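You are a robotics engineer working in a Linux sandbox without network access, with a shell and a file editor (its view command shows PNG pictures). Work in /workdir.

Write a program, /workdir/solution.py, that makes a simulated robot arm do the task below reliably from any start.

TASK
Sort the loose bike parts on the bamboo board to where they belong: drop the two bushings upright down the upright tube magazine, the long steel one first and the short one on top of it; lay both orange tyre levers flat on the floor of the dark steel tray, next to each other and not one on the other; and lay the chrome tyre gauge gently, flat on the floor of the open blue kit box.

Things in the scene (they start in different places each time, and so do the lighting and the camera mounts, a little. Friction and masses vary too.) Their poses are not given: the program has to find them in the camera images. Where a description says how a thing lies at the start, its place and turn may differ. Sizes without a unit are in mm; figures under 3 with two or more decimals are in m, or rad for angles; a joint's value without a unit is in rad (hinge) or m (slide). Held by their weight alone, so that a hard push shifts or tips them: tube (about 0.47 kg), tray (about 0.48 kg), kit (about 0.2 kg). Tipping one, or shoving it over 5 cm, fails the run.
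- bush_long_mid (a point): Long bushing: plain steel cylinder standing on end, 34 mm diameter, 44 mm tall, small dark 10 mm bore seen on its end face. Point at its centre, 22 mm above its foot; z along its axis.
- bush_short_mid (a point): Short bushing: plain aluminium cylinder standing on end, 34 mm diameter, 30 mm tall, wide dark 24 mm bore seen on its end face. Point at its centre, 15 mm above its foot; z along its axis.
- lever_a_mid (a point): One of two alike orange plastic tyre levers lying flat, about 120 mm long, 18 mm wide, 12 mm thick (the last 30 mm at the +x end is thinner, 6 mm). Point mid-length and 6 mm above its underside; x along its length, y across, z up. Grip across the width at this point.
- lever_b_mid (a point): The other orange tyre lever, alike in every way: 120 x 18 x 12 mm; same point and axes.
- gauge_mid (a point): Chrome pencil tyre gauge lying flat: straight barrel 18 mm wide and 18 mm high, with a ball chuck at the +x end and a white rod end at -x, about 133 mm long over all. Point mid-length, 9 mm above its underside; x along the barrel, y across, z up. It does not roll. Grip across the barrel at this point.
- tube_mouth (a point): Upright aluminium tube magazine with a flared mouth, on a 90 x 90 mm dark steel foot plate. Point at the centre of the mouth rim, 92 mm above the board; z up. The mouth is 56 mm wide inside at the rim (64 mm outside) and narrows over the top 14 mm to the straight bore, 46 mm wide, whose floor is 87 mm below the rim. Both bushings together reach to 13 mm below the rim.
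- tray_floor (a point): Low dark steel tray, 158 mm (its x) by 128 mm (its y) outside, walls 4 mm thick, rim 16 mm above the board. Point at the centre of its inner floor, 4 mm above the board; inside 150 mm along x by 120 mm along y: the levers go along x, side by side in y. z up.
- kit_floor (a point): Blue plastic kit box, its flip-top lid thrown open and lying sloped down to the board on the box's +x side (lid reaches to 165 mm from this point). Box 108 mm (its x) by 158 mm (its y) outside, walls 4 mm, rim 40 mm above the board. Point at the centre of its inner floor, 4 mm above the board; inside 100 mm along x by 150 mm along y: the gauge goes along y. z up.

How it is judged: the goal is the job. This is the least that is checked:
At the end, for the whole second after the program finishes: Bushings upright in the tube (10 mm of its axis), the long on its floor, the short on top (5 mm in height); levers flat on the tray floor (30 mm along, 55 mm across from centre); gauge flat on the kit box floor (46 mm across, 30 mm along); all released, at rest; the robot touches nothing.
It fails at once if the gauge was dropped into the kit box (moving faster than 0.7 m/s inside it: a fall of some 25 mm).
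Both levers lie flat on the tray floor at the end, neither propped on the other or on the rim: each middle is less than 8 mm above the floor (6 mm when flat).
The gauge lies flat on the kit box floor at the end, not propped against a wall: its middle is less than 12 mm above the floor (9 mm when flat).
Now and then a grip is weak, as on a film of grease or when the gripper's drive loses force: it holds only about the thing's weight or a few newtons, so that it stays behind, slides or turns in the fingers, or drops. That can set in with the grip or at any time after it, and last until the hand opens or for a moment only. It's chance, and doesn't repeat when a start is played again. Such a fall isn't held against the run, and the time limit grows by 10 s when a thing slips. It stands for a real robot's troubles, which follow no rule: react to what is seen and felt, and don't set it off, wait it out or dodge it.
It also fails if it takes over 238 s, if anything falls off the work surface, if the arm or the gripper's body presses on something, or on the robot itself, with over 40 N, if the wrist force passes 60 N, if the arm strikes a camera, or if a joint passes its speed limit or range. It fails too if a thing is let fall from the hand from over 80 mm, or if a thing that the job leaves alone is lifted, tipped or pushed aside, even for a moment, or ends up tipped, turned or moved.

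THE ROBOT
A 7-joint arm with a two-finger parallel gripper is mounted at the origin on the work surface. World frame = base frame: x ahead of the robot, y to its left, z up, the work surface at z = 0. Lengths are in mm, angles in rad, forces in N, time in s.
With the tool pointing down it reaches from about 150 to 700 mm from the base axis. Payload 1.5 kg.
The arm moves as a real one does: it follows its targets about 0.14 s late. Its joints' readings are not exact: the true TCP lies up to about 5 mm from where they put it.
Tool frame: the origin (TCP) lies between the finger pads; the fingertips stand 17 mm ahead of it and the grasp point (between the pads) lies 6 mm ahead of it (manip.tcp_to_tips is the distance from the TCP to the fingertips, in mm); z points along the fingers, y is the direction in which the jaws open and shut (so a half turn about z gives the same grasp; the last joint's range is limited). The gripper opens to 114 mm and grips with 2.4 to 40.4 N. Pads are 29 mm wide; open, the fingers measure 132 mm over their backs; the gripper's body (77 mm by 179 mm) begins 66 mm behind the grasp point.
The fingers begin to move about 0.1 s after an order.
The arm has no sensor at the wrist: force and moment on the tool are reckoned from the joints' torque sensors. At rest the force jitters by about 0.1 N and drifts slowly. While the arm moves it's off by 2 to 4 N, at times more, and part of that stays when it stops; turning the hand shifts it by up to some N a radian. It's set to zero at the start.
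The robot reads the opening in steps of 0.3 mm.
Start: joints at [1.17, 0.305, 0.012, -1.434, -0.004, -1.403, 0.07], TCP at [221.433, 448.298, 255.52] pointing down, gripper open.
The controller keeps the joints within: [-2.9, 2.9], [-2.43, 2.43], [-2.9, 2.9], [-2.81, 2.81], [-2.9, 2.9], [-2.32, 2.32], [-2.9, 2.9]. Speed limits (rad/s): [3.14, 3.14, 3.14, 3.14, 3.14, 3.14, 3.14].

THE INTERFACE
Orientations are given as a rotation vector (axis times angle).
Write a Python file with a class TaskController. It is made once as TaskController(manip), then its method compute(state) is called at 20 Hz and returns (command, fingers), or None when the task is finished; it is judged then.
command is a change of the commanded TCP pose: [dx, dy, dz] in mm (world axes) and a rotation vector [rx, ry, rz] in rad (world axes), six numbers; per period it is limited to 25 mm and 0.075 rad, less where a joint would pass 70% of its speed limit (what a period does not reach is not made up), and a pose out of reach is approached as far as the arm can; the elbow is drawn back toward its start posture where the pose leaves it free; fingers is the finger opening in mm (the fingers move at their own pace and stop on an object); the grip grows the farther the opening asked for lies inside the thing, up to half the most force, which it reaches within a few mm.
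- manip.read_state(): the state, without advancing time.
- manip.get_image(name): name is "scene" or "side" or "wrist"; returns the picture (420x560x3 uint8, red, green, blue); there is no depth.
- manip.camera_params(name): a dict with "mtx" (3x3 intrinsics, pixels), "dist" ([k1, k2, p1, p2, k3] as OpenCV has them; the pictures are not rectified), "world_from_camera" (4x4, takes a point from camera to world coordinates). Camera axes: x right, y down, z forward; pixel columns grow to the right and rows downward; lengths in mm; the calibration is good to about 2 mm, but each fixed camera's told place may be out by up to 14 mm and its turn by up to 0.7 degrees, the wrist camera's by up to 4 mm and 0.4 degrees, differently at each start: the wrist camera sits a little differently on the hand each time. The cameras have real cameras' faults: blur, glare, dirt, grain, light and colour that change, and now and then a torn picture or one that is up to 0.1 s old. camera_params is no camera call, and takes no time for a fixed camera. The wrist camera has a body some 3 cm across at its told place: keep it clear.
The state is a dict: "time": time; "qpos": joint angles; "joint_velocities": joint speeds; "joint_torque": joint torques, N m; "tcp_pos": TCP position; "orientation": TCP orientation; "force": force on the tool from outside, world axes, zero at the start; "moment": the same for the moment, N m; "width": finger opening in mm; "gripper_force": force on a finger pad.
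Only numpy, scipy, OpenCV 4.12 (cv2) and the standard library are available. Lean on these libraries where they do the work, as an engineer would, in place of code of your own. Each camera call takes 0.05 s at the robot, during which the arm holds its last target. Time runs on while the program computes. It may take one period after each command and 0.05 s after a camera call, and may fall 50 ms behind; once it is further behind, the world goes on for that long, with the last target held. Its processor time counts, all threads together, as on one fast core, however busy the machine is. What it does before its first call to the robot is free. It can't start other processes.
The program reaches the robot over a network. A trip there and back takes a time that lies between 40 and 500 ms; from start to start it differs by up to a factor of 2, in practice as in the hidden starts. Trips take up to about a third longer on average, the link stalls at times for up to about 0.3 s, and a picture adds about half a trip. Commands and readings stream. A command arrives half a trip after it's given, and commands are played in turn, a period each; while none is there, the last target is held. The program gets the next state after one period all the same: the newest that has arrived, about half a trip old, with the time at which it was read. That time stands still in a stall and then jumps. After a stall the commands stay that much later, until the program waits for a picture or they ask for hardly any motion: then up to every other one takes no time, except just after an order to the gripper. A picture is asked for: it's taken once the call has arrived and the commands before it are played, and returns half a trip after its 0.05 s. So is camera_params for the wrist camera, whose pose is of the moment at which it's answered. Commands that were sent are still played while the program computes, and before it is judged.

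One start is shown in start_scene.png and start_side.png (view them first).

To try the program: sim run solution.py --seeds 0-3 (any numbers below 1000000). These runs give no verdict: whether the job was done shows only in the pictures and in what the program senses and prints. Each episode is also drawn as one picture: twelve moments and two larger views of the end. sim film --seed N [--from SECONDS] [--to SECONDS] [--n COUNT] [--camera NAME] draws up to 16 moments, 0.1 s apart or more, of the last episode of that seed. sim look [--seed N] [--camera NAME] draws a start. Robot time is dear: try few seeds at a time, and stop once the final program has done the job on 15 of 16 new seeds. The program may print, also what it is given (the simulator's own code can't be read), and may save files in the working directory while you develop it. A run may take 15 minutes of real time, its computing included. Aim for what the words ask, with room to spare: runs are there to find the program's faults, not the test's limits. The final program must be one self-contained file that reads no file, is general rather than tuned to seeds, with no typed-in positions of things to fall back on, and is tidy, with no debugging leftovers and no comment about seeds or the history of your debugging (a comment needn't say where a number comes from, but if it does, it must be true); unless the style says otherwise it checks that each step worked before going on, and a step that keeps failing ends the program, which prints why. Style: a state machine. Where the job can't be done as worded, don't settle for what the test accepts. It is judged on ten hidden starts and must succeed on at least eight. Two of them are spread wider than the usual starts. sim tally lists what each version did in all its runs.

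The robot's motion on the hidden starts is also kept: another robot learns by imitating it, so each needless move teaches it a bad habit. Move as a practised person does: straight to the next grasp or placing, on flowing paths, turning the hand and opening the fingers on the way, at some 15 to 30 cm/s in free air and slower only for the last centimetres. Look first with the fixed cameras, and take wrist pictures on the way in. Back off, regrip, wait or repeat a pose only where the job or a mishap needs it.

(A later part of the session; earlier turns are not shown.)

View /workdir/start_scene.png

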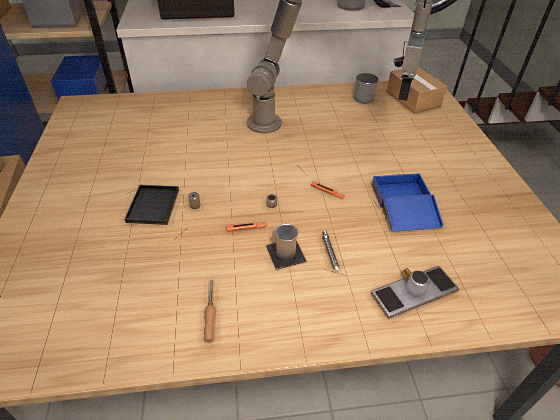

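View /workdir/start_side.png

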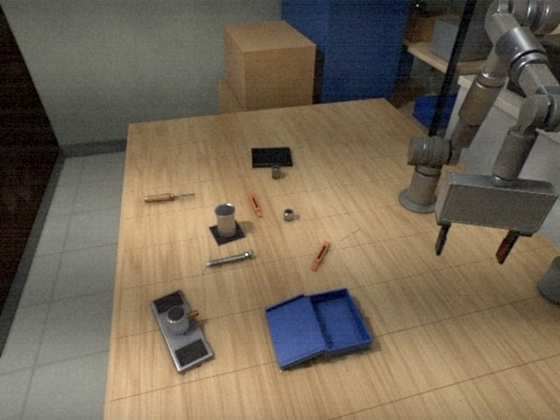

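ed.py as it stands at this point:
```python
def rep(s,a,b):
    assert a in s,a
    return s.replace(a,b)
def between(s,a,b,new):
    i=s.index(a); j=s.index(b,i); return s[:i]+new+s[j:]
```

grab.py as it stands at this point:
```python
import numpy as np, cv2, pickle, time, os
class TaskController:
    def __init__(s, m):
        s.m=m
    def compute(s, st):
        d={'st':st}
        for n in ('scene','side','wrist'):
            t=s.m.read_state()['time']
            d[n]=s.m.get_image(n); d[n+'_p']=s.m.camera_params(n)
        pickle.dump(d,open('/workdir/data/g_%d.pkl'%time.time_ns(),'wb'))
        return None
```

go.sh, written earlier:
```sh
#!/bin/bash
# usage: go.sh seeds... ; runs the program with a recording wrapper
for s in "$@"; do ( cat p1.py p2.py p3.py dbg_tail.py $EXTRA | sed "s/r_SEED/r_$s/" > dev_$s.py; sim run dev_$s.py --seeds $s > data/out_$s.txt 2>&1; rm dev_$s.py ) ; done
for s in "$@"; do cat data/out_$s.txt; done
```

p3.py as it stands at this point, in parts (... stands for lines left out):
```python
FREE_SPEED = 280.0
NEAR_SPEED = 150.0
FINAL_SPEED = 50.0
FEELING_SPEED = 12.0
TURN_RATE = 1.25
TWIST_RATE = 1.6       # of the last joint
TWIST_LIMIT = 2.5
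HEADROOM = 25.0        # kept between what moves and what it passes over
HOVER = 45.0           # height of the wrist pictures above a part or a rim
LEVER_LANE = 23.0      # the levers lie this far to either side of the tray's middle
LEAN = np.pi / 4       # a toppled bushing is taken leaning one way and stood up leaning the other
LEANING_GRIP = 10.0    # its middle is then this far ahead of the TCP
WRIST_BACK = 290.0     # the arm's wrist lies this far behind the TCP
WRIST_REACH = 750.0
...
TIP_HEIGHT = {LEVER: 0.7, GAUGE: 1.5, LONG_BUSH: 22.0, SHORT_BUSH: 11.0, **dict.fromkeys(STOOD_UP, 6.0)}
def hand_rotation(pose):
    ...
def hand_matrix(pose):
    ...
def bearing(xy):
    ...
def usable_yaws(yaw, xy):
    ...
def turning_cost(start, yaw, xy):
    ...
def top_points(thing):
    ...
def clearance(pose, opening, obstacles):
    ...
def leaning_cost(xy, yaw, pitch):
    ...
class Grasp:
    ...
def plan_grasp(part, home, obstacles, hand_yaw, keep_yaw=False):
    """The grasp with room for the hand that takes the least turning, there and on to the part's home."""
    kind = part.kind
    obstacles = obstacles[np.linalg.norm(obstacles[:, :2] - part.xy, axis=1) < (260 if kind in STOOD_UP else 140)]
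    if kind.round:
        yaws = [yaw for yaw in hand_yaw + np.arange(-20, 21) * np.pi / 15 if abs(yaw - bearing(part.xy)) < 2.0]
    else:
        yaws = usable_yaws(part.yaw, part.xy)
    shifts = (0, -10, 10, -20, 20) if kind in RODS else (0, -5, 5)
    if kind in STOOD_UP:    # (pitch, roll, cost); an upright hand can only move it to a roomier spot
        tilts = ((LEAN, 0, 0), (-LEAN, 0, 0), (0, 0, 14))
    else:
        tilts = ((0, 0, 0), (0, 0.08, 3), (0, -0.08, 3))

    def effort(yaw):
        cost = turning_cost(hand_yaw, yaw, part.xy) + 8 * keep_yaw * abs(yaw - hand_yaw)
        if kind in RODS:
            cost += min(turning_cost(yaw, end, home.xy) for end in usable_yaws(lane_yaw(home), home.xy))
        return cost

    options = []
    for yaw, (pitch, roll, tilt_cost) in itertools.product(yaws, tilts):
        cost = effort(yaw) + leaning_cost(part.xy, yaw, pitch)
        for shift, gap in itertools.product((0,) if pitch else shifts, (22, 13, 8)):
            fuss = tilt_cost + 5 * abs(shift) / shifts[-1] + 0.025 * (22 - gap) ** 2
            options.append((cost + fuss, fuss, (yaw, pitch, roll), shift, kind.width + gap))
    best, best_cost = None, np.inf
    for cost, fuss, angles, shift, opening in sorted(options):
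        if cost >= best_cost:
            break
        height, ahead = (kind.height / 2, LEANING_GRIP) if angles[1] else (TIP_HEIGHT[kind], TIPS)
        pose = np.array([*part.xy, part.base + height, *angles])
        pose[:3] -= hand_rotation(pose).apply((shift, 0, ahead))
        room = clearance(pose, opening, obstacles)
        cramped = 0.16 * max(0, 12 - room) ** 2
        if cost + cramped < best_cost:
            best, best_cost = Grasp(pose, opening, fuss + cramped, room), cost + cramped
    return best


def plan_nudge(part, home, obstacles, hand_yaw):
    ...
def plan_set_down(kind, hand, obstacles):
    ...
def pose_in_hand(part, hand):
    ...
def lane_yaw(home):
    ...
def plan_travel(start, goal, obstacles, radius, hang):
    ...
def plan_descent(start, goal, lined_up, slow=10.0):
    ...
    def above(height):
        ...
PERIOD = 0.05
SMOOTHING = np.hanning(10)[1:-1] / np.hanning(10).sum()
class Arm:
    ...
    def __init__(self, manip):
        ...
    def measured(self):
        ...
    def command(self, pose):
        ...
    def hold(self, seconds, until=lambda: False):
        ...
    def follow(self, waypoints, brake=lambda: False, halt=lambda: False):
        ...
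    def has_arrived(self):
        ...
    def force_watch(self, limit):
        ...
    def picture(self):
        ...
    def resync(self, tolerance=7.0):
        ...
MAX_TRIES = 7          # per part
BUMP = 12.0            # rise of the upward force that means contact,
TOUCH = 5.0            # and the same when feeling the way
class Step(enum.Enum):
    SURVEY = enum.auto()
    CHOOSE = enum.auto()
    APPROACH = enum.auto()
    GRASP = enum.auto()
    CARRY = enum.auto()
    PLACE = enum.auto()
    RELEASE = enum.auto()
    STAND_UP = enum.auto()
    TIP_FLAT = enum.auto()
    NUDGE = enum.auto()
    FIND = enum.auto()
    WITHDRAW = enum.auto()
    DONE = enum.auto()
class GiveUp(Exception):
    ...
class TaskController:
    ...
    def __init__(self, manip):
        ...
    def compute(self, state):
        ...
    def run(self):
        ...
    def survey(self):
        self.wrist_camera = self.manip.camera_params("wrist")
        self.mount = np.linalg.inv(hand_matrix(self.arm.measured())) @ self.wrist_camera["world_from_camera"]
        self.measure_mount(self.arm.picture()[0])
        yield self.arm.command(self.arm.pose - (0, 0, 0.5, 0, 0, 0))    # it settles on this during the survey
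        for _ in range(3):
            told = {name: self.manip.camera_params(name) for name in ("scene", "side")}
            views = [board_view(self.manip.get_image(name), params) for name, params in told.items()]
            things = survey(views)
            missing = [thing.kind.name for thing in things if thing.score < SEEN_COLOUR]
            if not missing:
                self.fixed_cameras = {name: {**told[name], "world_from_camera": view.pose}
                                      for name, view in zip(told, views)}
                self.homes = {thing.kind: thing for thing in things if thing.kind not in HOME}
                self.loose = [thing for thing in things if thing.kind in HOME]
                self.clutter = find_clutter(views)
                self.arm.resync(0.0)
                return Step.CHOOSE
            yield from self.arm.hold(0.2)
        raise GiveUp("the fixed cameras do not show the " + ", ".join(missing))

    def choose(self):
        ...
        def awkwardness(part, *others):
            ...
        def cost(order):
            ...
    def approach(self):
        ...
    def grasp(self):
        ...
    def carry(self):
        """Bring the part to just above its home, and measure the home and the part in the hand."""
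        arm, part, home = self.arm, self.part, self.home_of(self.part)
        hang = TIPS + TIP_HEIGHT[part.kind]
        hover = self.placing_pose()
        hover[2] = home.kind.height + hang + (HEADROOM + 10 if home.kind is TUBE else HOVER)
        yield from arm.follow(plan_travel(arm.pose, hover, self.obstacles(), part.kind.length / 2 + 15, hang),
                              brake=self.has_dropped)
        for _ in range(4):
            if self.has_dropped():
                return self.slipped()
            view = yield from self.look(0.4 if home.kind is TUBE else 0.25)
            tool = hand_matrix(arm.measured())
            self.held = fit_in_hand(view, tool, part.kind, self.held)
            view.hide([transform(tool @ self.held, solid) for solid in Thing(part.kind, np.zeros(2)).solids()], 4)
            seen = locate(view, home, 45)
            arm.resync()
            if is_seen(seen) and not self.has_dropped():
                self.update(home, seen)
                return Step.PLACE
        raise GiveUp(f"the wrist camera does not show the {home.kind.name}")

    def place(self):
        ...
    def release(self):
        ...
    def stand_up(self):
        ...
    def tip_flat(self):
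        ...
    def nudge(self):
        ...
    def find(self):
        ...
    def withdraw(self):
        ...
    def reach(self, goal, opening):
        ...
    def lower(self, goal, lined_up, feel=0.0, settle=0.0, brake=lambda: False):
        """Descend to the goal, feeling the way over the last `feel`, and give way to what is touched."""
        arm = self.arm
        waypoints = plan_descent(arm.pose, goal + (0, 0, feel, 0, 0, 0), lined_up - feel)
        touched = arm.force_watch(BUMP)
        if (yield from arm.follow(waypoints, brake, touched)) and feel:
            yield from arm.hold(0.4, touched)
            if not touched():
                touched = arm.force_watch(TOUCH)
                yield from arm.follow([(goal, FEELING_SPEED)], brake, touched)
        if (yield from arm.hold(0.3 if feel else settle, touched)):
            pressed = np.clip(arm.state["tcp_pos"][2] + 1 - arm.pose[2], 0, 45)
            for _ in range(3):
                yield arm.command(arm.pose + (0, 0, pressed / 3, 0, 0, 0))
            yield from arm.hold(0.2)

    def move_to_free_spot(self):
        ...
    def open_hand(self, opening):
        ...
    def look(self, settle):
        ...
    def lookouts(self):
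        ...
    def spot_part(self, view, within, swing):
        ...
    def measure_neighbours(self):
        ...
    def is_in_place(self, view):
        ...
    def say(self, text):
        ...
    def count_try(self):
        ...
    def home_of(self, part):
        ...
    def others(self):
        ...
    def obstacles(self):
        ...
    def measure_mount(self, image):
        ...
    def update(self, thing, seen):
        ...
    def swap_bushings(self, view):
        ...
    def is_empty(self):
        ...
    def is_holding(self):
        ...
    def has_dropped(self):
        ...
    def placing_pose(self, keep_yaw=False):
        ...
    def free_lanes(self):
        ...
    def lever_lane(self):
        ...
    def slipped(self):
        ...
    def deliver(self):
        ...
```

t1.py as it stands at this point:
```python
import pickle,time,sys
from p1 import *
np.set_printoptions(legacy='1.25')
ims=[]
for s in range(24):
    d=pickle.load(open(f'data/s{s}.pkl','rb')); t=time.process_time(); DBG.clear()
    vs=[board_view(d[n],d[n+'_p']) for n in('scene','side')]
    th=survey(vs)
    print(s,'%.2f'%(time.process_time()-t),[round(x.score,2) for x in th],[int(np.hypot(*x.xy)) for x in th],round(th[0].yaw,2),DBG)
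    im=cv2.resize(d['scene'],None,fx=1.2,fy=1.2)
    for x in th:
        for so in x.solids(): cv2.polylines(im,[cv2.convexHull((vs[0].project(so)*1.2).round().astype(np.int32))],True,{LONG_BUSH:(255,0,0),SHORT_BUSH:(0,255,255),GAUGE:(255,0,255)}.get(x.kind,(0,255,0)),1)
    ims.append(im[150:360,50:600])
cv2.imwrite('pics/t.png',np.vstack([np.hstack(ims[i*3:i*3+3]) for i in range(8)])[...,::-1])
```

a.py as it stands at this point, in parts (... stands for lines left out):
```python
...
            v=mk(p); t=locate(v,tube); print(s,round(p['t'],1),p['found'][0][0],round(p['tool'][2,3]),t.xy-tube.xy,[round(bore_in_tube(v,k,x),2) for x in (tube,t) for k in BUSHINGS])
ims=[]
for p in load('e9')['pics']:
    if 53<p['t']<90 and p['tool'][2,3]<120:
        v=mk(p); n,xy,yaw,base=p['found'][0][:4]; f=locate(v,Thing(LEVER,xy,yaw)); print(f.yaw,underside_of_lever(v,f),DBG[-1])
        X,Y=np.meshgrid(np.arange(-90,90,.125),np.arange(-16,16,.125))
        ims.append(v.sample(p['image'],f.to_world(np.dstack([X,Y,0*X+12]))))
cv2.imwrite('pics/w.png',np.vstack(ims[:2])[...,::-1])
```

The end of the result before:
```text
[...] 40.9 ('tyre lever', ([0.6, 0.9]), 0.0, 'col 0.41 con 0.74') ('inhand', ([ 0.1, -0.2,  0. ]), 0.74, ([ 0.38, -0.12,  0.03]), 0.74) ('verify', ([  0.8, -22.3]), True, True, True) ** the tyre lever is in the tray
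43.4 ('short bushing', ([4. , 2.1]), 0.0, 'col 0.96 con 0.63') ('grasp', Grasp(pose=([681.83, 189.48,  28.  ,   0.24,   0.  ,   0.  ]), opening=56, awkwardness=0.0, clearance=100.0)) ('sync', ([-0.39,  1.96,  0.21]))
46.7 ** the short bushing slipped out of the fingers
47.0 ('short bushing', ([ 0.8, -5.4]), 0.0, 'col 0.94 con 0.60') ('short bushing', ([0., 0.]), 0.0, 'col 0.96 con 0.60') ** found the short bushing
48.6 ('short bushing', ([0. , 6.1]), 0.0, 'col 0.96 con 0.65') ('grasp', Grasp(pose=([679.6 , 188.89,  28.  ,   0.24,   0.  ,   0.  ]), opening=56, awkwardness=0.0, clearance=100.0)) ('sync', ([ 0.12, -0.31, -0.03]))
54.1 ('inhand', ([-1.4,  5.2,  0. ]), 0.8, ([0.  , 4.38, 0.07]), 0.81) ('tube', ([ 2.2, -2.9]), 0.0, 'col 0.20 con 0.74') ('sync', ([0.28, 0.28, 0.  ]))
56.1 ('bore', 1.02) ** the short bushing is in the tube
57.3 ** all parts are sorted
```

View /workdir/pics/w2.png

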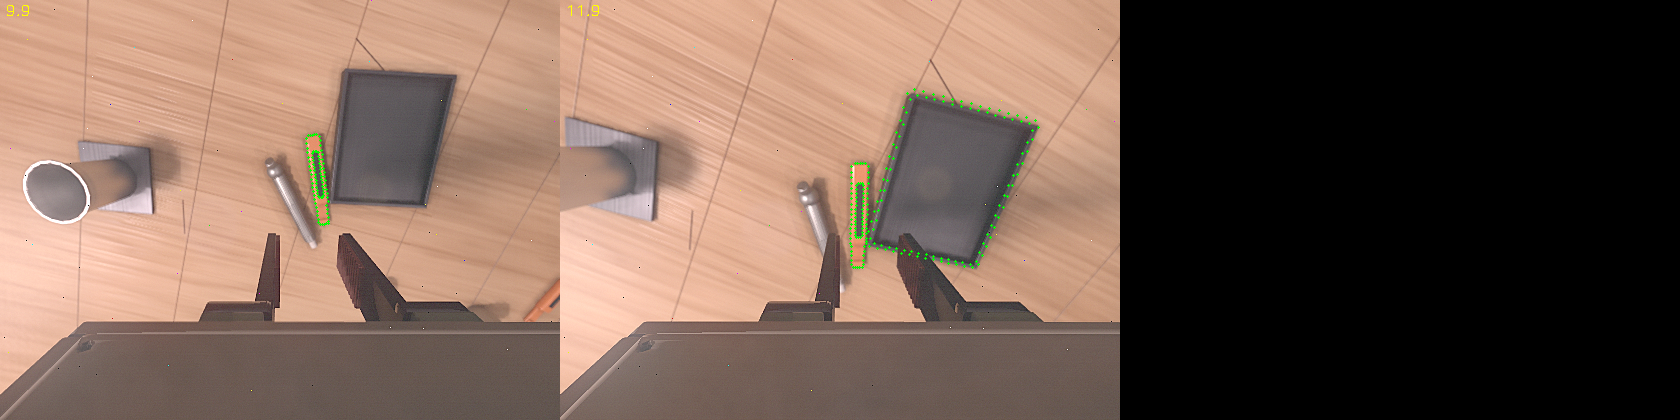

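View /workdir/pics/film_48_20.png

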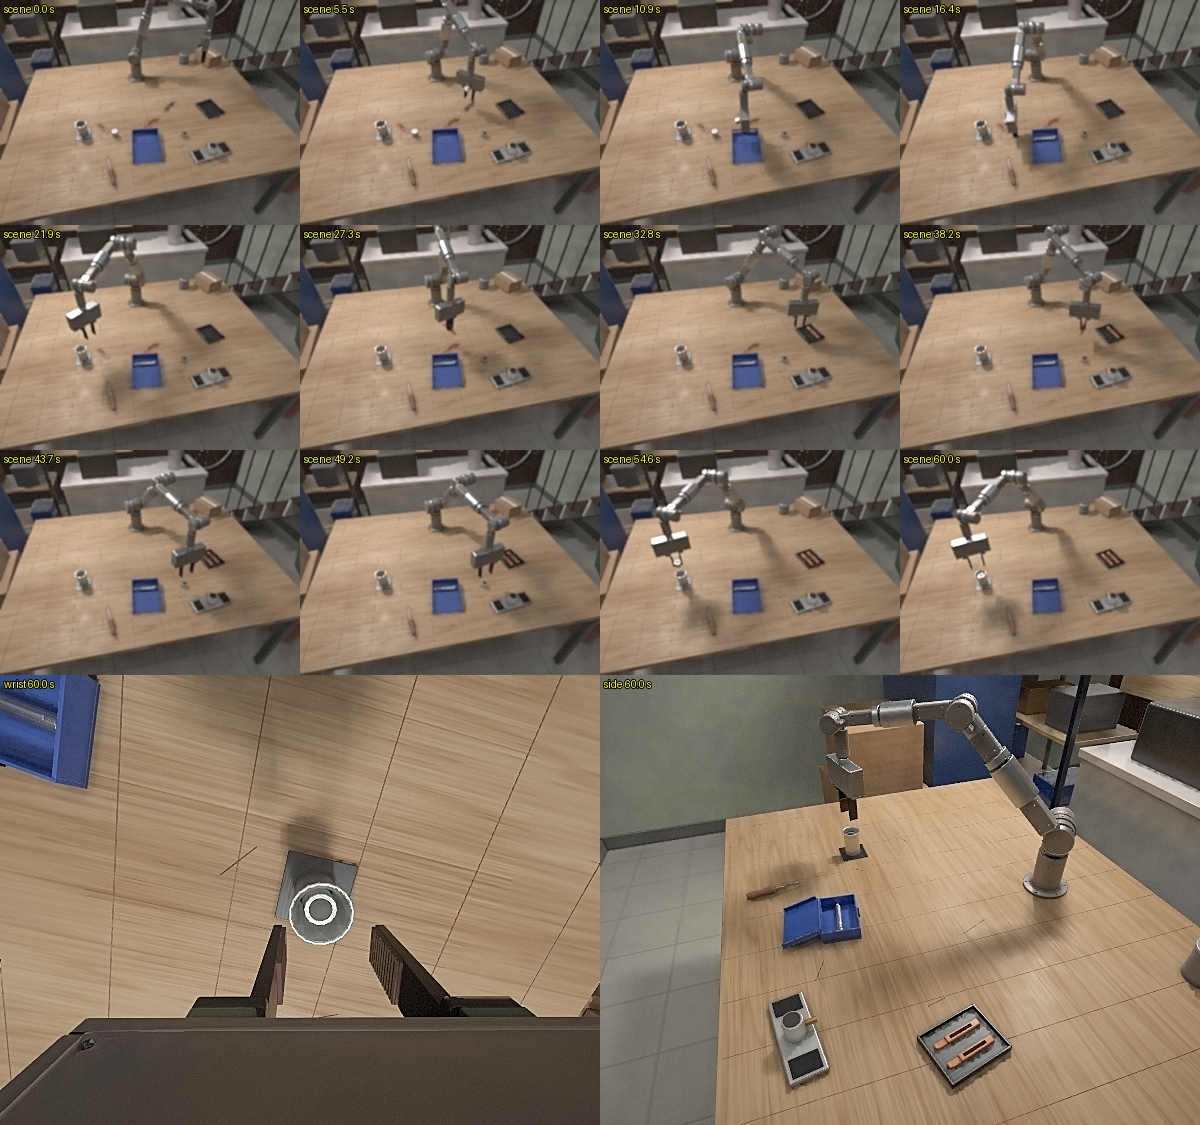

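```bash
cd /workdir; python3 - <<'E'
from ed import *
s=open('p3.py').read()
s=rep(s,"(0, -10, 10, -20, 20) if","(0, -10, 10, -22, 22, -36, 36) if")
s=rep(s,"5 * abs(shift) / shifts[-1]","8 * abs(shift) / shifts[-1]")
s=rep(s,"cramped = 0.16 * max(0, 12 - room) ** 2","cramped = 0.16 * max(0, 12 - room) ** 2 + 5 * max(0, 2 - room)")
s=rep(s,'''        yield from arm.follow(plan_travel(arm.pose, hover, self.obstacles(), part.kind.length / 2 + 15, hang),
                              brake=self.has_dropped)''','''        radius = part.kind.length / 2 + abs(self.held[0, 3]) + 15
        yield from arm.follow(plan_travel(arm.pose, hover, self.obstacles(), radius, hang), brake=self.has_dropped)''')
s=rep(s,'''        for _ in range(3):
            told =''','''        for last_try in (False, False, True):
            told =''')
s=rep(s,'''            missing = [thing.kind.name for thing in things if thing.score < SEEN_COLOUR]
''','''            # A part that stays unclear is left for the wrist camera to find.
            missing = [thing.kind.name for thing in things
                       if thing.score < SEEN_COLOUR and not (last_try and thing.kind in HOME)]
''')
open('p3.py','w').write(s)
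E
for s in $(seq 24 59); do sim run grab.py --seeds $s >/dev/null; mv data/g_*.pkl data/s$s.pkl; done
cat > t1.py <<'E'
exec(open('t4.py').read())
ims=[]
for s in range(60):
    d=pickle.load(open(f'data/s{s}.pkl','rb'))
    vs=[board_view(d[n],d[n+'_p']) for n in('scene','side')]
    th=survey(vs); cl=find_clutter(vs); H={t.kind:t for t in th}
    G=[plan_grasp(t,H[HOME[t.kind]],np.vstack([cl]+[top_points(o) for o in th if o is not t]),bearing(t.xy)) for t in th if t.kind in HOME]
    print(s,[round(x.score,2) for x in th],'false',[round(merge(search(vs,k,sl)).score,2) for k,sl in((TRAY,27),(TUBE,27),(LEVER,27),(GAUGE,9),(LONG_BUSH,3),(SHORT_BUSH,3))],[(round(g.awkwardness),round(g.clearance)) for g in G if g.awkwardness>.5])
    im=cv2.resize(d['scene'],None,fx=1.1,fy=1.1)
    for u in vs[0].project(cl)[::3]: cv2.circle(im,tuple((u*1.1).astype(int)),0,(255,255,0))
    for x in th:
        for so in x.solids(): cv2.polylines(im,[cv2.convexHull((vs[0].project(so)*1.1).round().astype(np.int32))],True,{LONG_BUSH:(255,0,0),SHORT_BUSH:(0,255,255),GAUGE:(255,0,255)}.get(x.kind,(0,255,0)),1)
    ims.append(im[150:330,55:535])
ims=ims[24:]
cv2.imwrite('pics/t.png',np.vstack([np.hstack(ims[i*4:i*4+4]) for i in range(9)])[...,::-1])
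E
OPENBLAS_NUM_THREADS=1 python3 t1.py
```

View /workdir/pics/t.png

```text
0 [0.99, 0.93, 0.61, 0.51, 0.5, 0.76, 0.77, 0.49] false [0.12, 0.06, 0.08, 0.13, 0.07, 0.09] []
1 [0.99, 0.93, 0.64, 0.66, 0.53, 0.67, 0.84, 0.63] false [0.12, 0.07, 0.08, 0.08, 0.06, 0.09] []
2 [0.99, 0.92, 0.64, 0.7, 0.6, 0.71, 0.84, 0.53] false [0.16, 0.18, 0.08, 0.11, 0.14, 0.17] []
3 [0.99, 0.94, 0.64, 0.78, 0.65, 0.63, 0.56, 0.53] false [0.11, 0.1, 0.08, 0.1, 0.08, 0.09] []
4 [0.99, 0.9, 0.55, 0.75, 0.54, 0.77, 0.9, 0.48] false [0.11, 0.07, 0.08, 0.08, 0.07, 0.09] []
5 [1.0, 0.91, 0.59, 0.76, 0.64, 0.58, 0.64, 0.76] false [0.12, 0.08, 0.08, 0.08, 0.08, 0.09] []
6 [0.96, 0.9, 0.63, 0.6, 0.47, 0.69, 0.88, 0.52] false [0.11, 0.07, 0.08, 0.1, 0.07, 0.08] []
7 [0.99, 0.93, 0.67, 0.65, 0.6, 0.78, 0.58, 0.79] false [0.12, 0.1, 0.08, 0.13, 0.08, 0.09] []
8 [0.99, 0.94, 0.53, 0.5, 0.48, 0.64, 0.83, 0.44] false [0.12, 0.07, 0.08, 0.08, 0.08, 0.08] []
9 [0.99, 0.92, 0.66, 0.71, 0.51, 0.77, 0.72, 0.74] false [0.12, 0.12, 0.08, 0.13, 0.13, 0.09] []
10 [0.99, 0.93, 0.63, 0.75, 0.51, 0.64, 0.59, 0.69] false [0.12, 0.09, 0.08, 0.1, 0.11, 0.09] []
11 [0.99, 0.92, 0.61, 0.63, 0.58, 0.62, 0.52, 0.88] false [0.13, 0.07, 0.08, 0.08, 0.08, 0.08] []
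12 [0.99, 0.89, 0.66, 0.59, 0.55, 0.82, 0.67, 0.78] false [0.21, 0.16, 0.08, 0.1, 0.16, 0.15] []
13 [1.0, 0.93, 0.66, 0.71, 0.54, 0.78, 0.68, 0.59] false [0.12, 0.09, 0.08, 0.08, 0.07, 0.09] []
14 [0.99, 0.93, 0.65, 0.74, 0.64, 0.79, 0.65, 0.61] false [0.11, 0.13, 0.08, 0.09, 0.15, 0.14] []
15 [0.99, 0.93, 0.55, 0.81, 0.73, 0.79, 0.76, 0.5] false [0.12, 0.06, 0.08, 0.16, 0.1, 0.12] []
16 [0.92, 0.89, 0.67, 0.66, 0.63, 0.76, 0.8, 0.81] false [0.15, 0.07, 0.08, 0.26, 0.12, 0.11] []
17 [0.99, 0.93, 0.61, 0.76, 0.71, 0.64, 0.63, 0.67] false [0.11, 0.05, 0.08, 0.11, 0.09, 0.1] []
18 [0.99, 0.94, 0.62, 0.76, 0.71, 0.73, 0.67, 0.79] false [0.14, 0.14, 0.08, 0.1, 0.08, 0.07] []
19 [0.98, 0.93, 0.65, 0.71, 0.5, 0.64, 0.83, 0.8] false [0.12, 0.09, 0.08, 0.08, 0.09, 0.08] []
20 [0.99, 0.92, 0.63, 0.7, 0.53, 0.73, 0.79, 0.86] false [0.23, 0.13, 0.08, 0.09, 0.08, 0.08] [(8, 6)]
21 [0.96, 0.9, 0.62, 0.58, 0.43, 0.58, 0.7, 0.47] false [0.11, 0.1, 0.08, 0.14, 0.13, 0.14] [(8, 6)]
22 [1.0, 0.92, 0.66, 0.72, 0.71, 0.74, 0.74, 0.54] false [0.12, 0.05, 0.08, 0.19, 0.13, 0.13] []
23 [0.99, 0.92, 0.67, 0.75, 0.68, 0.8, 0.7, 0.83] false [0.11, 0.12, 0.08, 0.16, 0.15, 0.13] []
24 [0.99, 0.93, 0.61, 0.69, 0.69, 0.63, 0.78, 0.85] false [0.11, 0.1, 0.08, 0.08, 0.12, 0.12] []
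25 [0.99, 0.92, 0.64, 0.73, 0.63, 0.67, 0.67, 0.58] false [0.11, 0.08, 0.08, 0.09, 0.11, 0.09] []
26 [0.99, 0.95, 0.65, 0.66, 0.63, 0.67, 0.66, 0.69] false [0.12, 0.1, 0.08, 0.09, 0.07, 0.08] []
27 [0.99, 0.93, 0.62, 0.81, 0.76, 0.67, 0.74, 0.8] false [0.12, 0.12, 0.08, 0.12, 0.12, 0.1] []
28 [0.99, 0.94, 0.63, 0.82, 0.75, 0.63, 0.75, 0.73] false [0.11, 0.12, 0.08, 0.08, 0.15, 0.12] []
29 [0.98, 0.92, 0.62, 0.69, 0.61, 0.6, 0.76, 0.69] false [0.11, 0.14, 0.08, 0.1, 0.2, 0.17] [(2, 15)]
30 [0.98, 0.85, 0.69, 0.73, 0.63, 0.62, 0.72, 0.83] false [0.12, 0.07, 0.08, 0.09, 0.14, 0.14] []
31 [0.99, 0.9, 0.66, 0.71, 0.67, 0.5, 0.67, 0.77] false [0.12, 0.07, 0.08, 0.08, 0.09, 0.07] []
32 [1.0, 0.94, 0.63, 0.68, 0.66, 0.73, 0.49, 0.84] false [0.12, 0.06, 0.08, 0.08, 0.08, 0.07] []
33 [0.99, 0.92, 0.65, 0.63, 0.53, 0.68, 0.71, 0.77] false [0.12, 0.13, 0.08, 0.09, 0.2, 0.17] []
34 [0.99, 0.9, 0.59, 0.76, 0.68, 0.64, 0.84, 0.58] false [0.12, 0.08, 0.08, 0.22, 0.13, 0.14] [(1, 10)]
35 [1.0, 0.88, 0.68, 0.82, 0.59, 0.77, 0.65, 0.64] false [0.12, 0.05, 0.08, 0.09, 0.09, 0.09] [(2, 13)]
36 [0.99, 0.88, 0.64, 0.68, 0.65, 0.75, 0.83, 0.76] false [0.11, 0.07, 0.08, 0.2, 0.09, 0.08] []
37 [0.86, 0.91, 0.63, 0.77, 0.59, 0.7, 0.61, 0.74] false [0.18, 0.12, 0.08, 0.22, 0.15, 0.17] []
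38 [0.98, 0.93, 0.58, 0.64, 0.62, 0.66, 0.63, 0.44] false [0.12, 0.06, 0.08, 0.15, 0.18, 0.21] []
39 [0.98, 0.89, 0.65, 0.65, 0.59, 0.75, 0.69, 0.77] false [0.12, 0.14, 0.08, 0.09, 0.18, 0.16] []
40 [0.9, 0.89, 0.63, 0.74, 0.72, 0.71, 0.85, 0.62] false [0.11, 0.06, 0.09, 0.12, 0.08, 0.12] []
41 [1.0, 0.86, 0.66, 0.75, 0.64, 0.79, 0.72, 0.76] false [0.11, 0.05, 0.08, 0.1, 0.09, 0.09] []
42 [0.99, 0.92, 0.6, 0.76, 0.71, 0.69, 0.81, 0.5] false [0.13, 0.15, 0.08, 0.11, 0.19, 0.19] []
43 [0.98, 0.9, 0.61, 0.56, 0.4, 0.56, 0.8, 0.69] false [0.12, 0.1, 0.08, 0.18, 0.11, 0.11] []
44 [0.89, 0.88, 0.58, 0.73, 0.71, 0.62, 0.7, 0.42] false [0.12, 0.14, 0.08, 0.17, 0.17, 0.17] []
45 [1.0, 0.91, 0.63, 0.7, 0.61, 0.68, 0.82, 0.55] false [0.11, 0.06, 0.08, 0.1, 0.07, 0.07] []
46 [0.99, 0.92, 0.63, 0.71, 0.66, 0.51, 0.67, 0.78] false [0.12, 0.06, 0.08, 0.11, 0.08, 0.08] []
47 [0.99, 0.96, 0.64, 0.8, 0.54, 0.66, 0.85, 0.55] false [0.12, 0.13, 0.08, 0.08, 0.17, 0.13] [(5, 8)]
48 [1.0, 0.93, 0.64, 0.77, 0.68, 0.75, 0.68, 0.55] false [0.11, 0.07, 0.08, 0.08, 0.12, 0.09] []
49 [0.99, 0.9, 0.64, 0.74, 0.69, 0.69, 0.6, 0.81] false [0.11, 0.13, 0.08, 0.11, 0.13, 0.14] [(3, 15)]
50 [0.98, 0.89, 0.66, 0.59, 0.55, 0.49, 0.81, 0.63] false [0.33, 0.06, 0.08, 0.28, 0.13, 0.1] []
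51 [0.98, 0.92, 0.63, 0.72, 0.71, 0.78, 0.72, 0.57] false [0.12, 0.12, 0.08, 0.29, 0.23, 0.22] [(1, 10)]
52 [0.99, 0.94, 0.65, 0.58, 0.44, 0.8, 0.8, 0.67] false [0.17, 0.09, 0.08, 0.08, 0.14, 0.15] [(6, 8)]
53 [0.97, 0.91, 0.58, 0.69, 0.63, 0.8, 0.83, 0.79] false [0.14, 0.07, 0.08, 0.18, 0.13, 0.14] []
54 [0.99, 0.87, 0.64, 0.7, 0.66, 0.7, 0.8, 0.7] false [0.11, 0.07, 0.08, 0.12, 0.08, 0.07] []
55 [0.99, 0.91, 0.64, 0.71, 0.53, 0.71, 0.8, 0.59] false [0.12, 0.13, 0.08, 0.08, 0.07, 0.09] []
56 [0.99, 0.92, 0.66, 0.42, 0.36, 0.57, 0.54, 0.5] false [0.12, 0.05, 0.08, 0.11, 0.07, 0.09] []
57 [1.0, 0.85, 0.63, 0.77, 0.57, 0.77, 0.66, 0.77] false [0.18, 0.05, 0.08, 0.1, 0.08, 0.07] []
58 [0.99, 0.9, 0.65, 0.71, 0.46, 0.68, 0.74, 0.64] false [0.11, 0.07, 0.08, 0.12, 0.1, 0.09] []
59 [0.99, 0.87, 0.64, 0.66, 0.65, 0.74, 0.87, 0.78] false [0.26, 0.05, 0.08, 0.24, 0.21, 0.28] []
```

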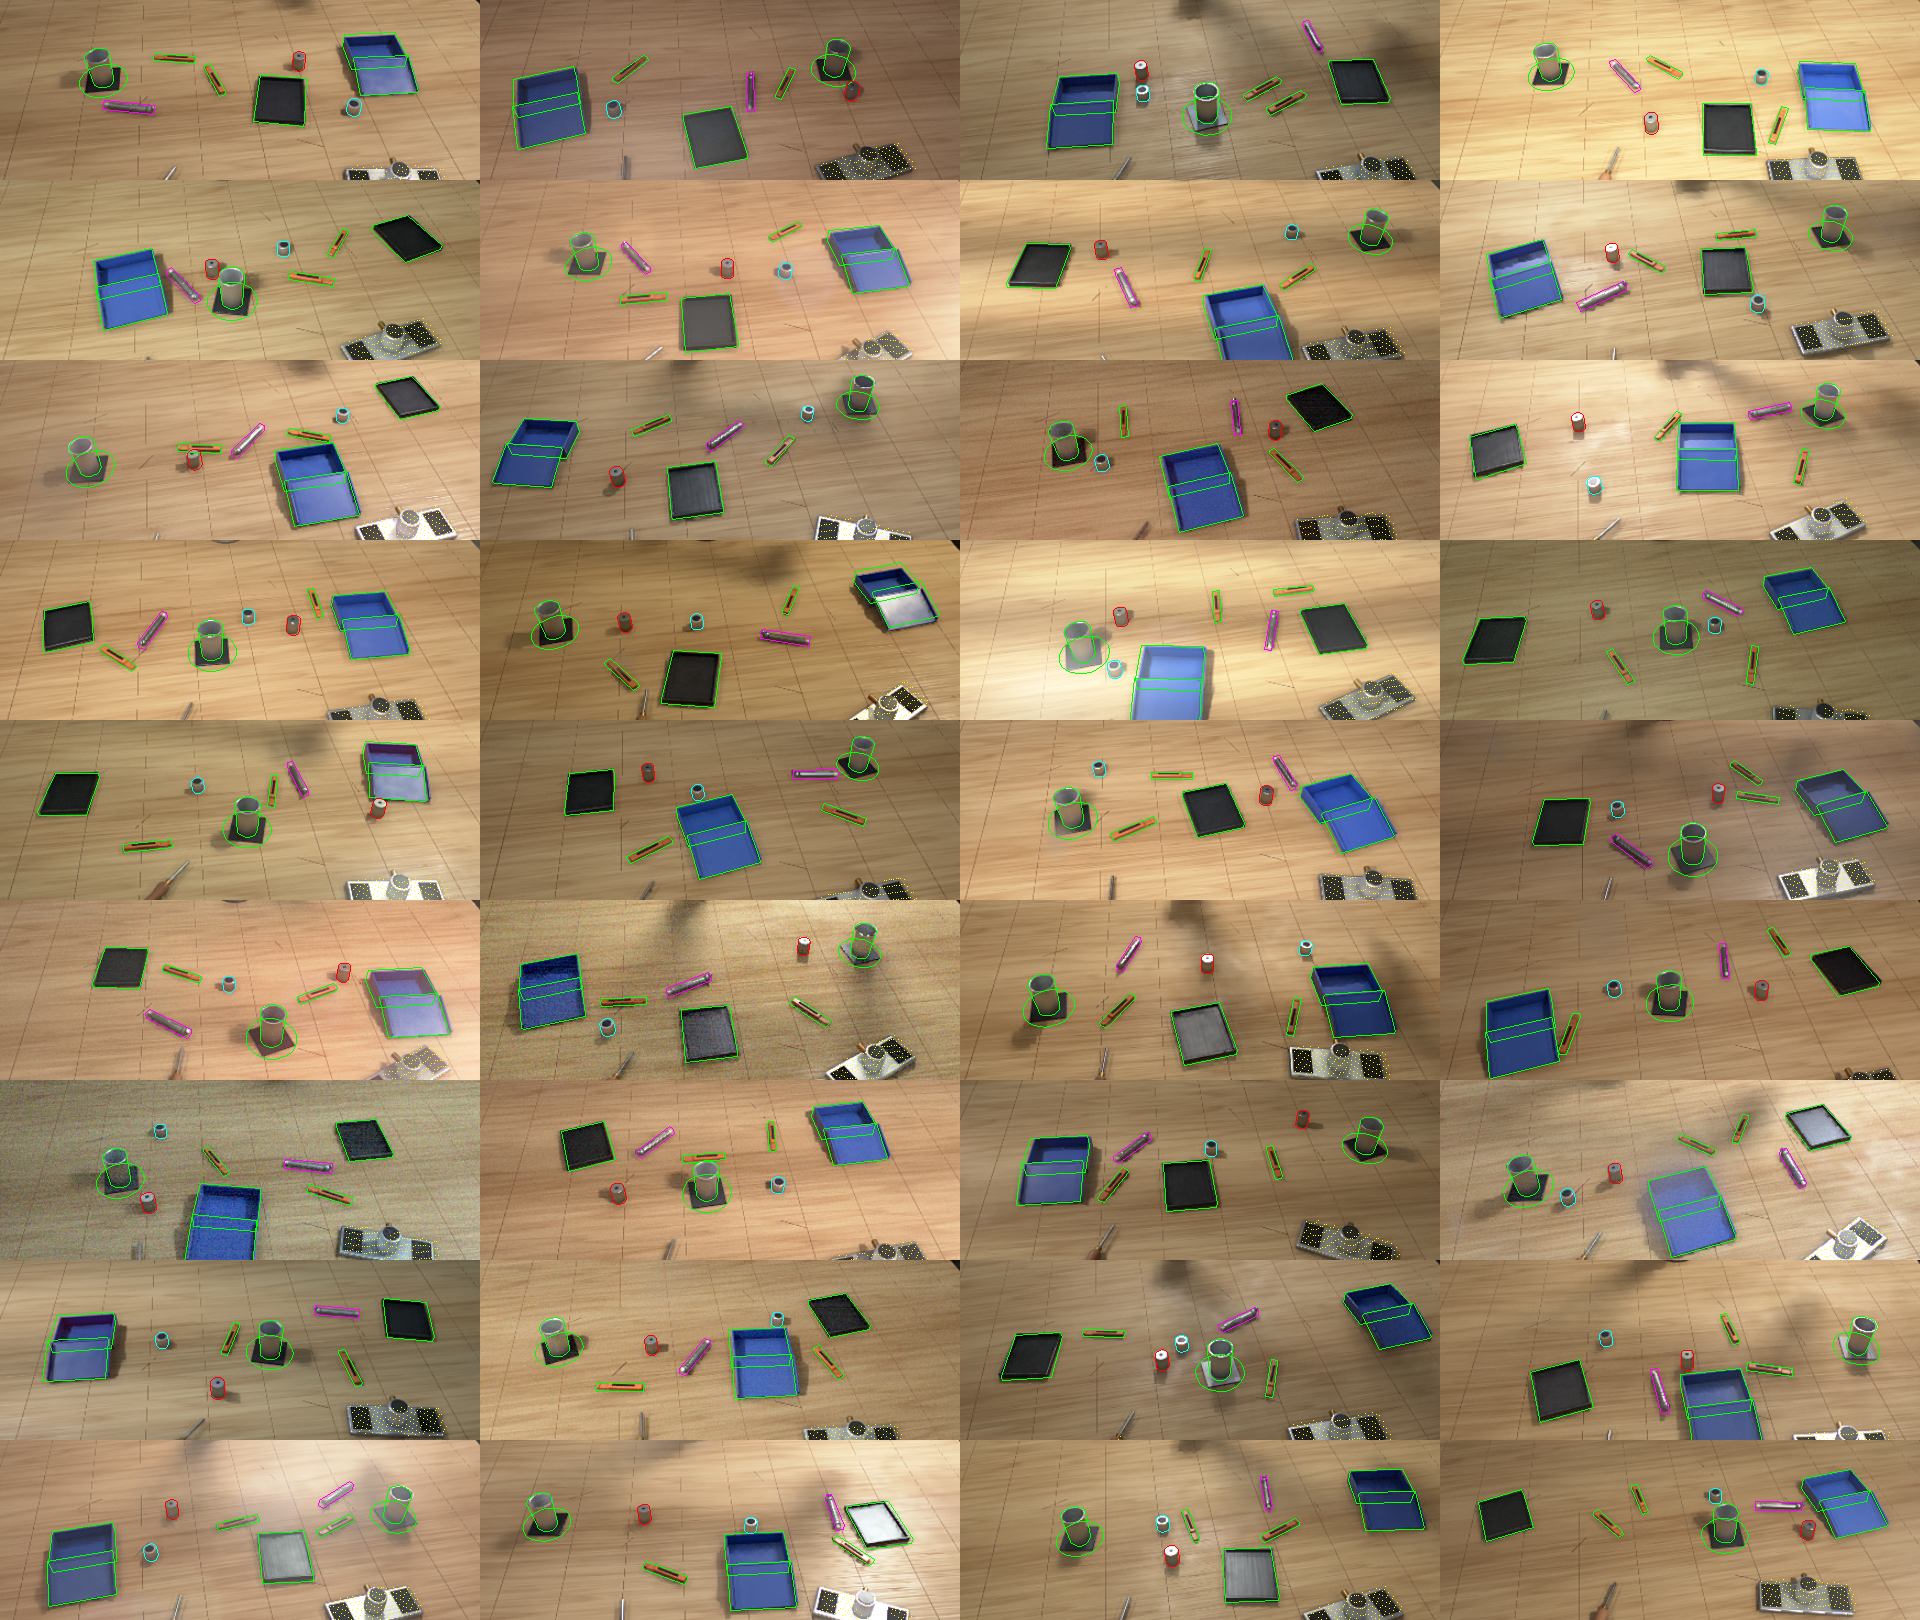

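```bash
cd /workdir; ./go.sh 37 47 52 56 21 | grep -v -E "^1 run|printed|drawn"; cat > ends.py <<'E'
exec(open('t4.py').read())
import re
rows=[]
for s in sys.argv[1:]:
    R=load(s); ims=[]; T=' '.join(R['txt'])
    print(s,'verify',re.findall(r"'verify', \((\[.*?\])",T),'bore',re.findall(r"'bore', ([-\d.]+)",T),'homes',re.findall(r"\('(?:tube|tray|kit box)', \((\[.*?\])\), [-\d.]+, 'col \S+ con ([\d.]+)",T))
    print('    inhand',re.findall(r"'inhand', \(\[.*?\]\), ([\d.]+), \(\[.*?\]\), ([\d.]+)",T))
    tt=[float(l.split()[0]) for l in R['txt'] if ' is in the ' in l]
    for p in R['pics']:
        if any(abs(p['t']-t)<.06 for t in tt): ims.append((255*np.clip(p['image']/np.percentile(p['image'],99.5),0,1)**.7).astype(np.uint8)[120:330,170:450].copy())
    ims=(ims+[0*ims[0]]*5)[:5]; cv2.putText(ims[0],s,(3,15),0,.6,(255,255,0)); rows.append(np.hstack(ims))
cv2.imwrite('pics/w.png',np.vstack(rows)[...,::-1])
E
python3 ends.py 37 47 52 56 21
```

View /workdir/pics/w.png

```text
seed 37: ran (53.74 s, 2.08 s of it while the program computed)
  peaks (forces smoothed over 0.04 s; joint_speed as a share of its limit): {'wrist_N': 5.48, 'joint_speed': 0.47}
    [ 13.1 s] the tyre gauge is in the kit box
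    [ 23.3 s] the tyre lever is in the tray
    [ 32.2 s] the long bushing is in the tube
    [ 40.7 s] the tyre lever is in the tray
    [ 50.1 s] the short bushing is in the tube
    [ 50.9 s] all parts are sorted
    weak [] 0
seed 47: ran (52.68 s, 2.1 s of it while the program computed)
  peaks (forces smoothed over 0.04 s; joint_speed as a share of its limit): {'wrist_N': 6.42, 'joint_speed': 0.36}
    [ 11.1 s] the tyre lever is in the tray
    [ 20.0 s] the long bushing is in the tube
    [ 28.4 s] the short bushing is in the tube
    [ 38.3 s] the tyre gauge is in the kit box
    [ 49.2 s] the tyre lever is in the tray
    [ 50.0 s] all parts are sorted
    weak [(15.3, 12), (24.0, 11), (42.9, 13)] 3
seed 52: ran (55.55 s, 1.94 s of it while the program computed)
  peaks (forces smoothed over 0.04 s; joint_speed as a share of its limit): {'wrist_N': 9.81, 'joint_speed': 0.34}
    [ 13.4 s] the tyre gauge is in the kit box
    [ 23.1 s] the long bushing is in the tube
    [ 32.4 s] the short bushing is in the tube
    [ 43.3 s] the tyre lever is in the tray
    [ 52.0 s] the tyre lever is in the tray
    [ 52.7 s] all parts are sorted
    weak [] 0
seed 56: ran (55.41 s, 2.09 s of it while the program computed)
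  peaks (forces smoothed over 0.04 s; joint_speed as a share of its limit): {'wrist_N': 4.92, 'joint_speed': 0.44}
    [ 13.2 s] the tyre gauge is in the kit box
    [ 23.4 s] the long bushing is in the tube
    [ 32.4 s] the tyre lever is in the tray
    [ 41.0 s] the tyre lever is in the tray
    [ 52.0 s] the short bushing is in the tube
    [ 52.8 s] all parts are sorted
    weak [] 0
seed 21: ran (50.47 s, 2.06 s of it while the program computed)
  peaks (forces smoothed over 0.04 s; joint_speed as a share of its limit): {'wrist_N': 7.59, 'joint_speed': 0.51}
    [ 11.3 s] the long bushing is in the tube
    [ 21.1 s] the tyre lever is in the tray
    [ 29.6 s] the tyre gauge is in the kit box
    [ 38.2 s] the tyre lever is in the tray
    [ 47.3 s] the short bushing is in the tube
    [ 48.0 s] all parts are sorted
    weak [(6.9, 12), (41.9, 11)] 2
37 verify ['[-0.6,  0.2]', '[-0.9, 22.4]', '[ -0.9, -23.6]'] bore ['0.75', '0.92'] homes [('[8.4, 5.9]', '0.43'), ('[-0.1, -4.5]', '0.52'), ('[-0.1,  2.6]', '0.64'), ('[0.9, 4.5]', '0.53'), ('[-0.1, -0.6]', '0.66')]
    inhand [('0.69', '0.69'), ('0.66', '0.66'), ('0.71', '0.71'), ('0.73', '0.73'), ('0.62', '0.64'), ('0.7', '0.7'), ('0.72', '0.73'), ('0.58', '0.61')]
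47 verify ['[ 1.6, 23.8]', '[-1.5,  5. ]', '[  0.4, -22.6]'] bore ['0.91', '0.94'] homes [('[0. , 3.5]', '0.57'), ('[ 0.1, -4.5]', '0.65'), ('[0.1, 0.4]', '0.63'), ('[ 2.9, -2.6]', '0.50'), ('[-1.5,  1.1]', '0.51'), ('[-0.8, -2.2]', '0.53')]
    inhand [('0.73', '0.73'), ('0.7', '0.7'), ('0.68', '0.68'), ('0.65', '0.65'), ('0.53', '0.54'), ('0.48', '0.49'), ('0.72', '0.72'), ('0.7', '0.7')]
52 verify ['[1.1, 1.5]', '[-3.1, 23.5]', '[ -0.5, -23.4]'] bore ['0.69', '0.92'] homes [('[0.4, 6. ]', '0.47'), ('[-1.4, -2.8]', '0.71'), ('[ 0.2, -0.1]', '0.70'), ('[ 0.6, -2. ]', '0.57'), ('[ 2.3, -4.5]', '0.48'), ('[-3.1,  1.2]', '0.49')]
    inhand [('0.53', '0.53'), ('0.47', '0.48'), ('0.69', '0.72'), ('0.74', '0.77'), ('0.7', '0.7'), ('0.69', '0.69'), ('0.71', '0.71'), ('0.69', '0.69')]
56 verify ['[-1.1, -1.6]', '[ 0.6, 22.2]', '[ -0.3, -24.6]'] bore ['0.71', '0.95'] homes [('[-3.1, -2.8]', '0.54'), ('[ 0.9, -1. ]', '0.67'), ('[-1.2, -5. ]', '0.52'), ('[-0.8,  5. ]', '0.48'), ('[ 3.2, -1.4]', '0.71')]
    inhand [('0.63', '0.63'), ('0.49', '0.5'), ('0.63', '0.65'), ('0.7', '0.7'), ('0.68', '0.69'), ('0.7', '0.69'), ('0.68', '0.69'), ('0.69', '0.74')]
21 verify ['[ 0.2, 23.6]', '[-3.,  0.]', '[ -0.2, -23.7]'] bore ['0.4', '0.93'] homes [('[ 3.6, -3.4]', '0.67'), ('[ 3.2, -3. ]', '0.68'), ('[-0.1, -4.1]', '0.58'), ('[10.1, -4.4]', '0.57'), ('[-1.3,  0.3]', '0.61'), ('[-1. , -0.4]', '0.67')]
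    inhand [('0.73', '0.74'), ('0.74', '0.74'), ('0.74', '0.74'), ('0.52', '0.53'), ('0.55', '0.55'), ('0.73', '0.73'), ('0.74', '0.74'), ('0.67', '0.7')]
```

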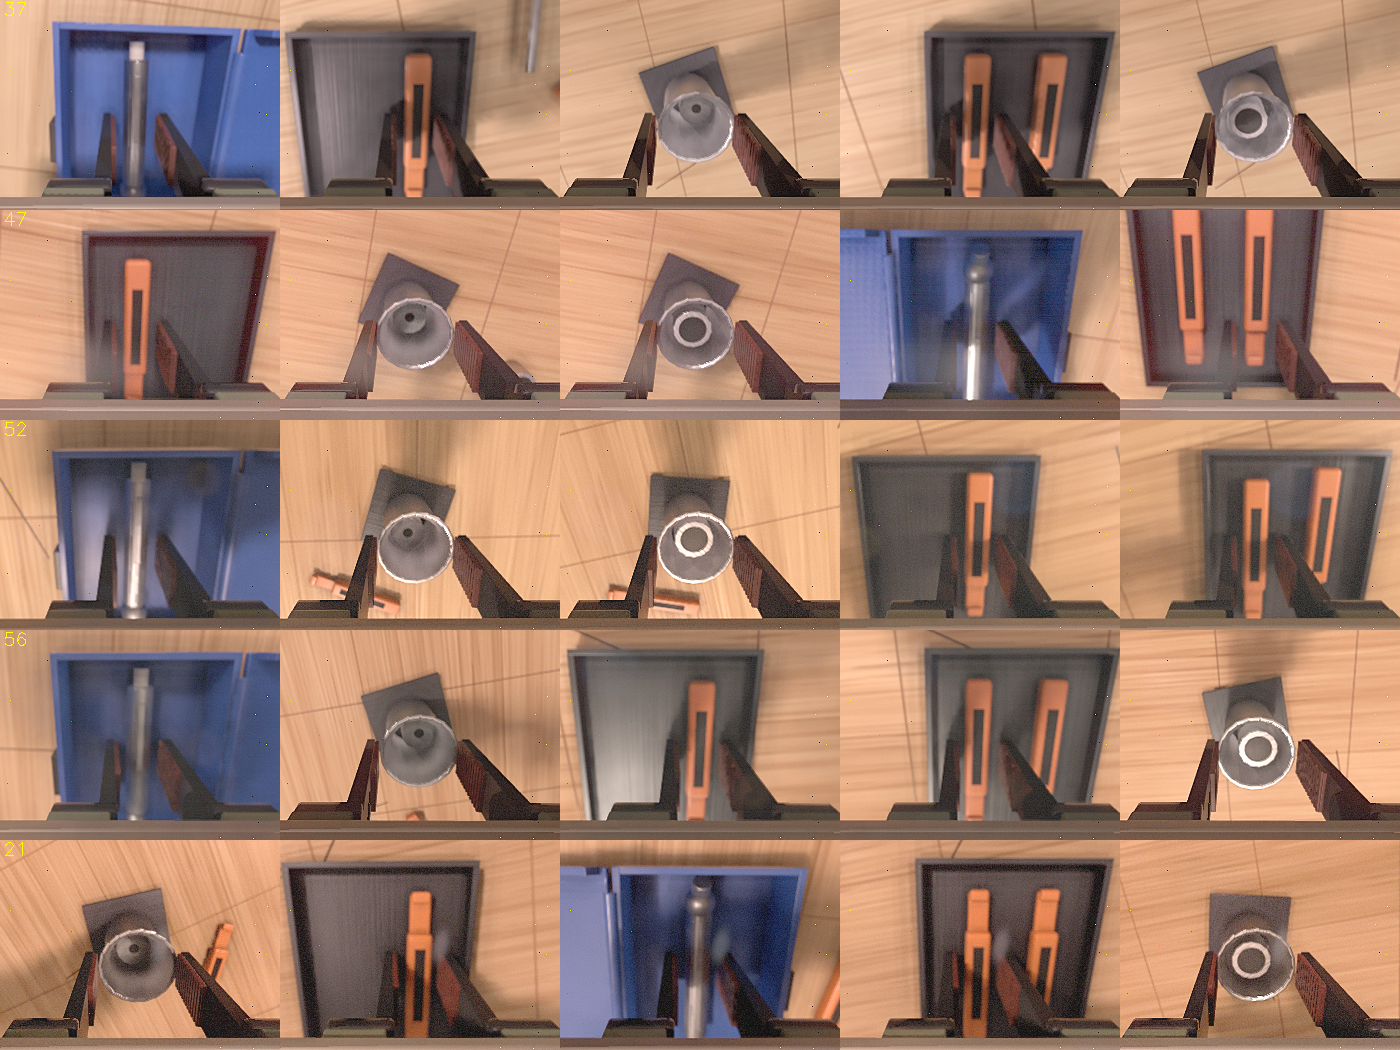

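```bash
cd /workdir; cat > a.py <<'E'
exec(open('t4.py').read())
ims=[]
for s in (20,47,21,37,52,56):
    R=load(s); kit=[Thing(KIT,h[1],h[2]) for h in R['homes'] if h[0]=='kit box'][0]; row=[]
    for p in R['pics']:
        if not p['found']: continue
        n,xy,yaw,base=p['found'][0][:4]
        if n=='tyre gauge':
            v=mk(p); X,Y=np.meshgrid(np.arange(-90,90,.25),np.arange(-16,16,.25))
            f=locate(v,Thing(GAUGE,xy,yaw,base=base),12)
            if base: f=Thing(GAUGE,kit.xy,f.yaw,base=4)
            o=v.sample(p['image'],f.to_world(np.dstack([X,Y,0*X+9]))); o=(255*np.clip(o/np.percentile(o,99),0,1)**.7).astype(np.uint8)
            o[:10,::40]=255; o[:,[86,640]]=(0,255,0); o[:,[60,660]]=(255,0,0); row.append(o)
    ims.append(np.hstack(row[:2]))
L=load(56)['log']; t=np.array([l[0]['time'] for l in L]); P=np.array([l[0]['tcp_pos'] for l in L]); sp=np.linalg.norm(np.diff(P,axis=0),axis=1)/np.maximum(np.diff(t),.02)
g=np.full((350,1440,3),255,np.uint8)
cv2.polylines(g,[np.c_[t[1:]*27,340-sp].astype(np.int32)],False,(255,0,0)); cv2.polylines(g,[np.c_[t*27,340-P[:,2]].astype(np.int32)],False,(0,0,255))
cv2.imwrite('pics/w.png',np.vstack(ims+[g])[...,::-1])
E
python3 a.py
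```

View /workdir/pics/w.png

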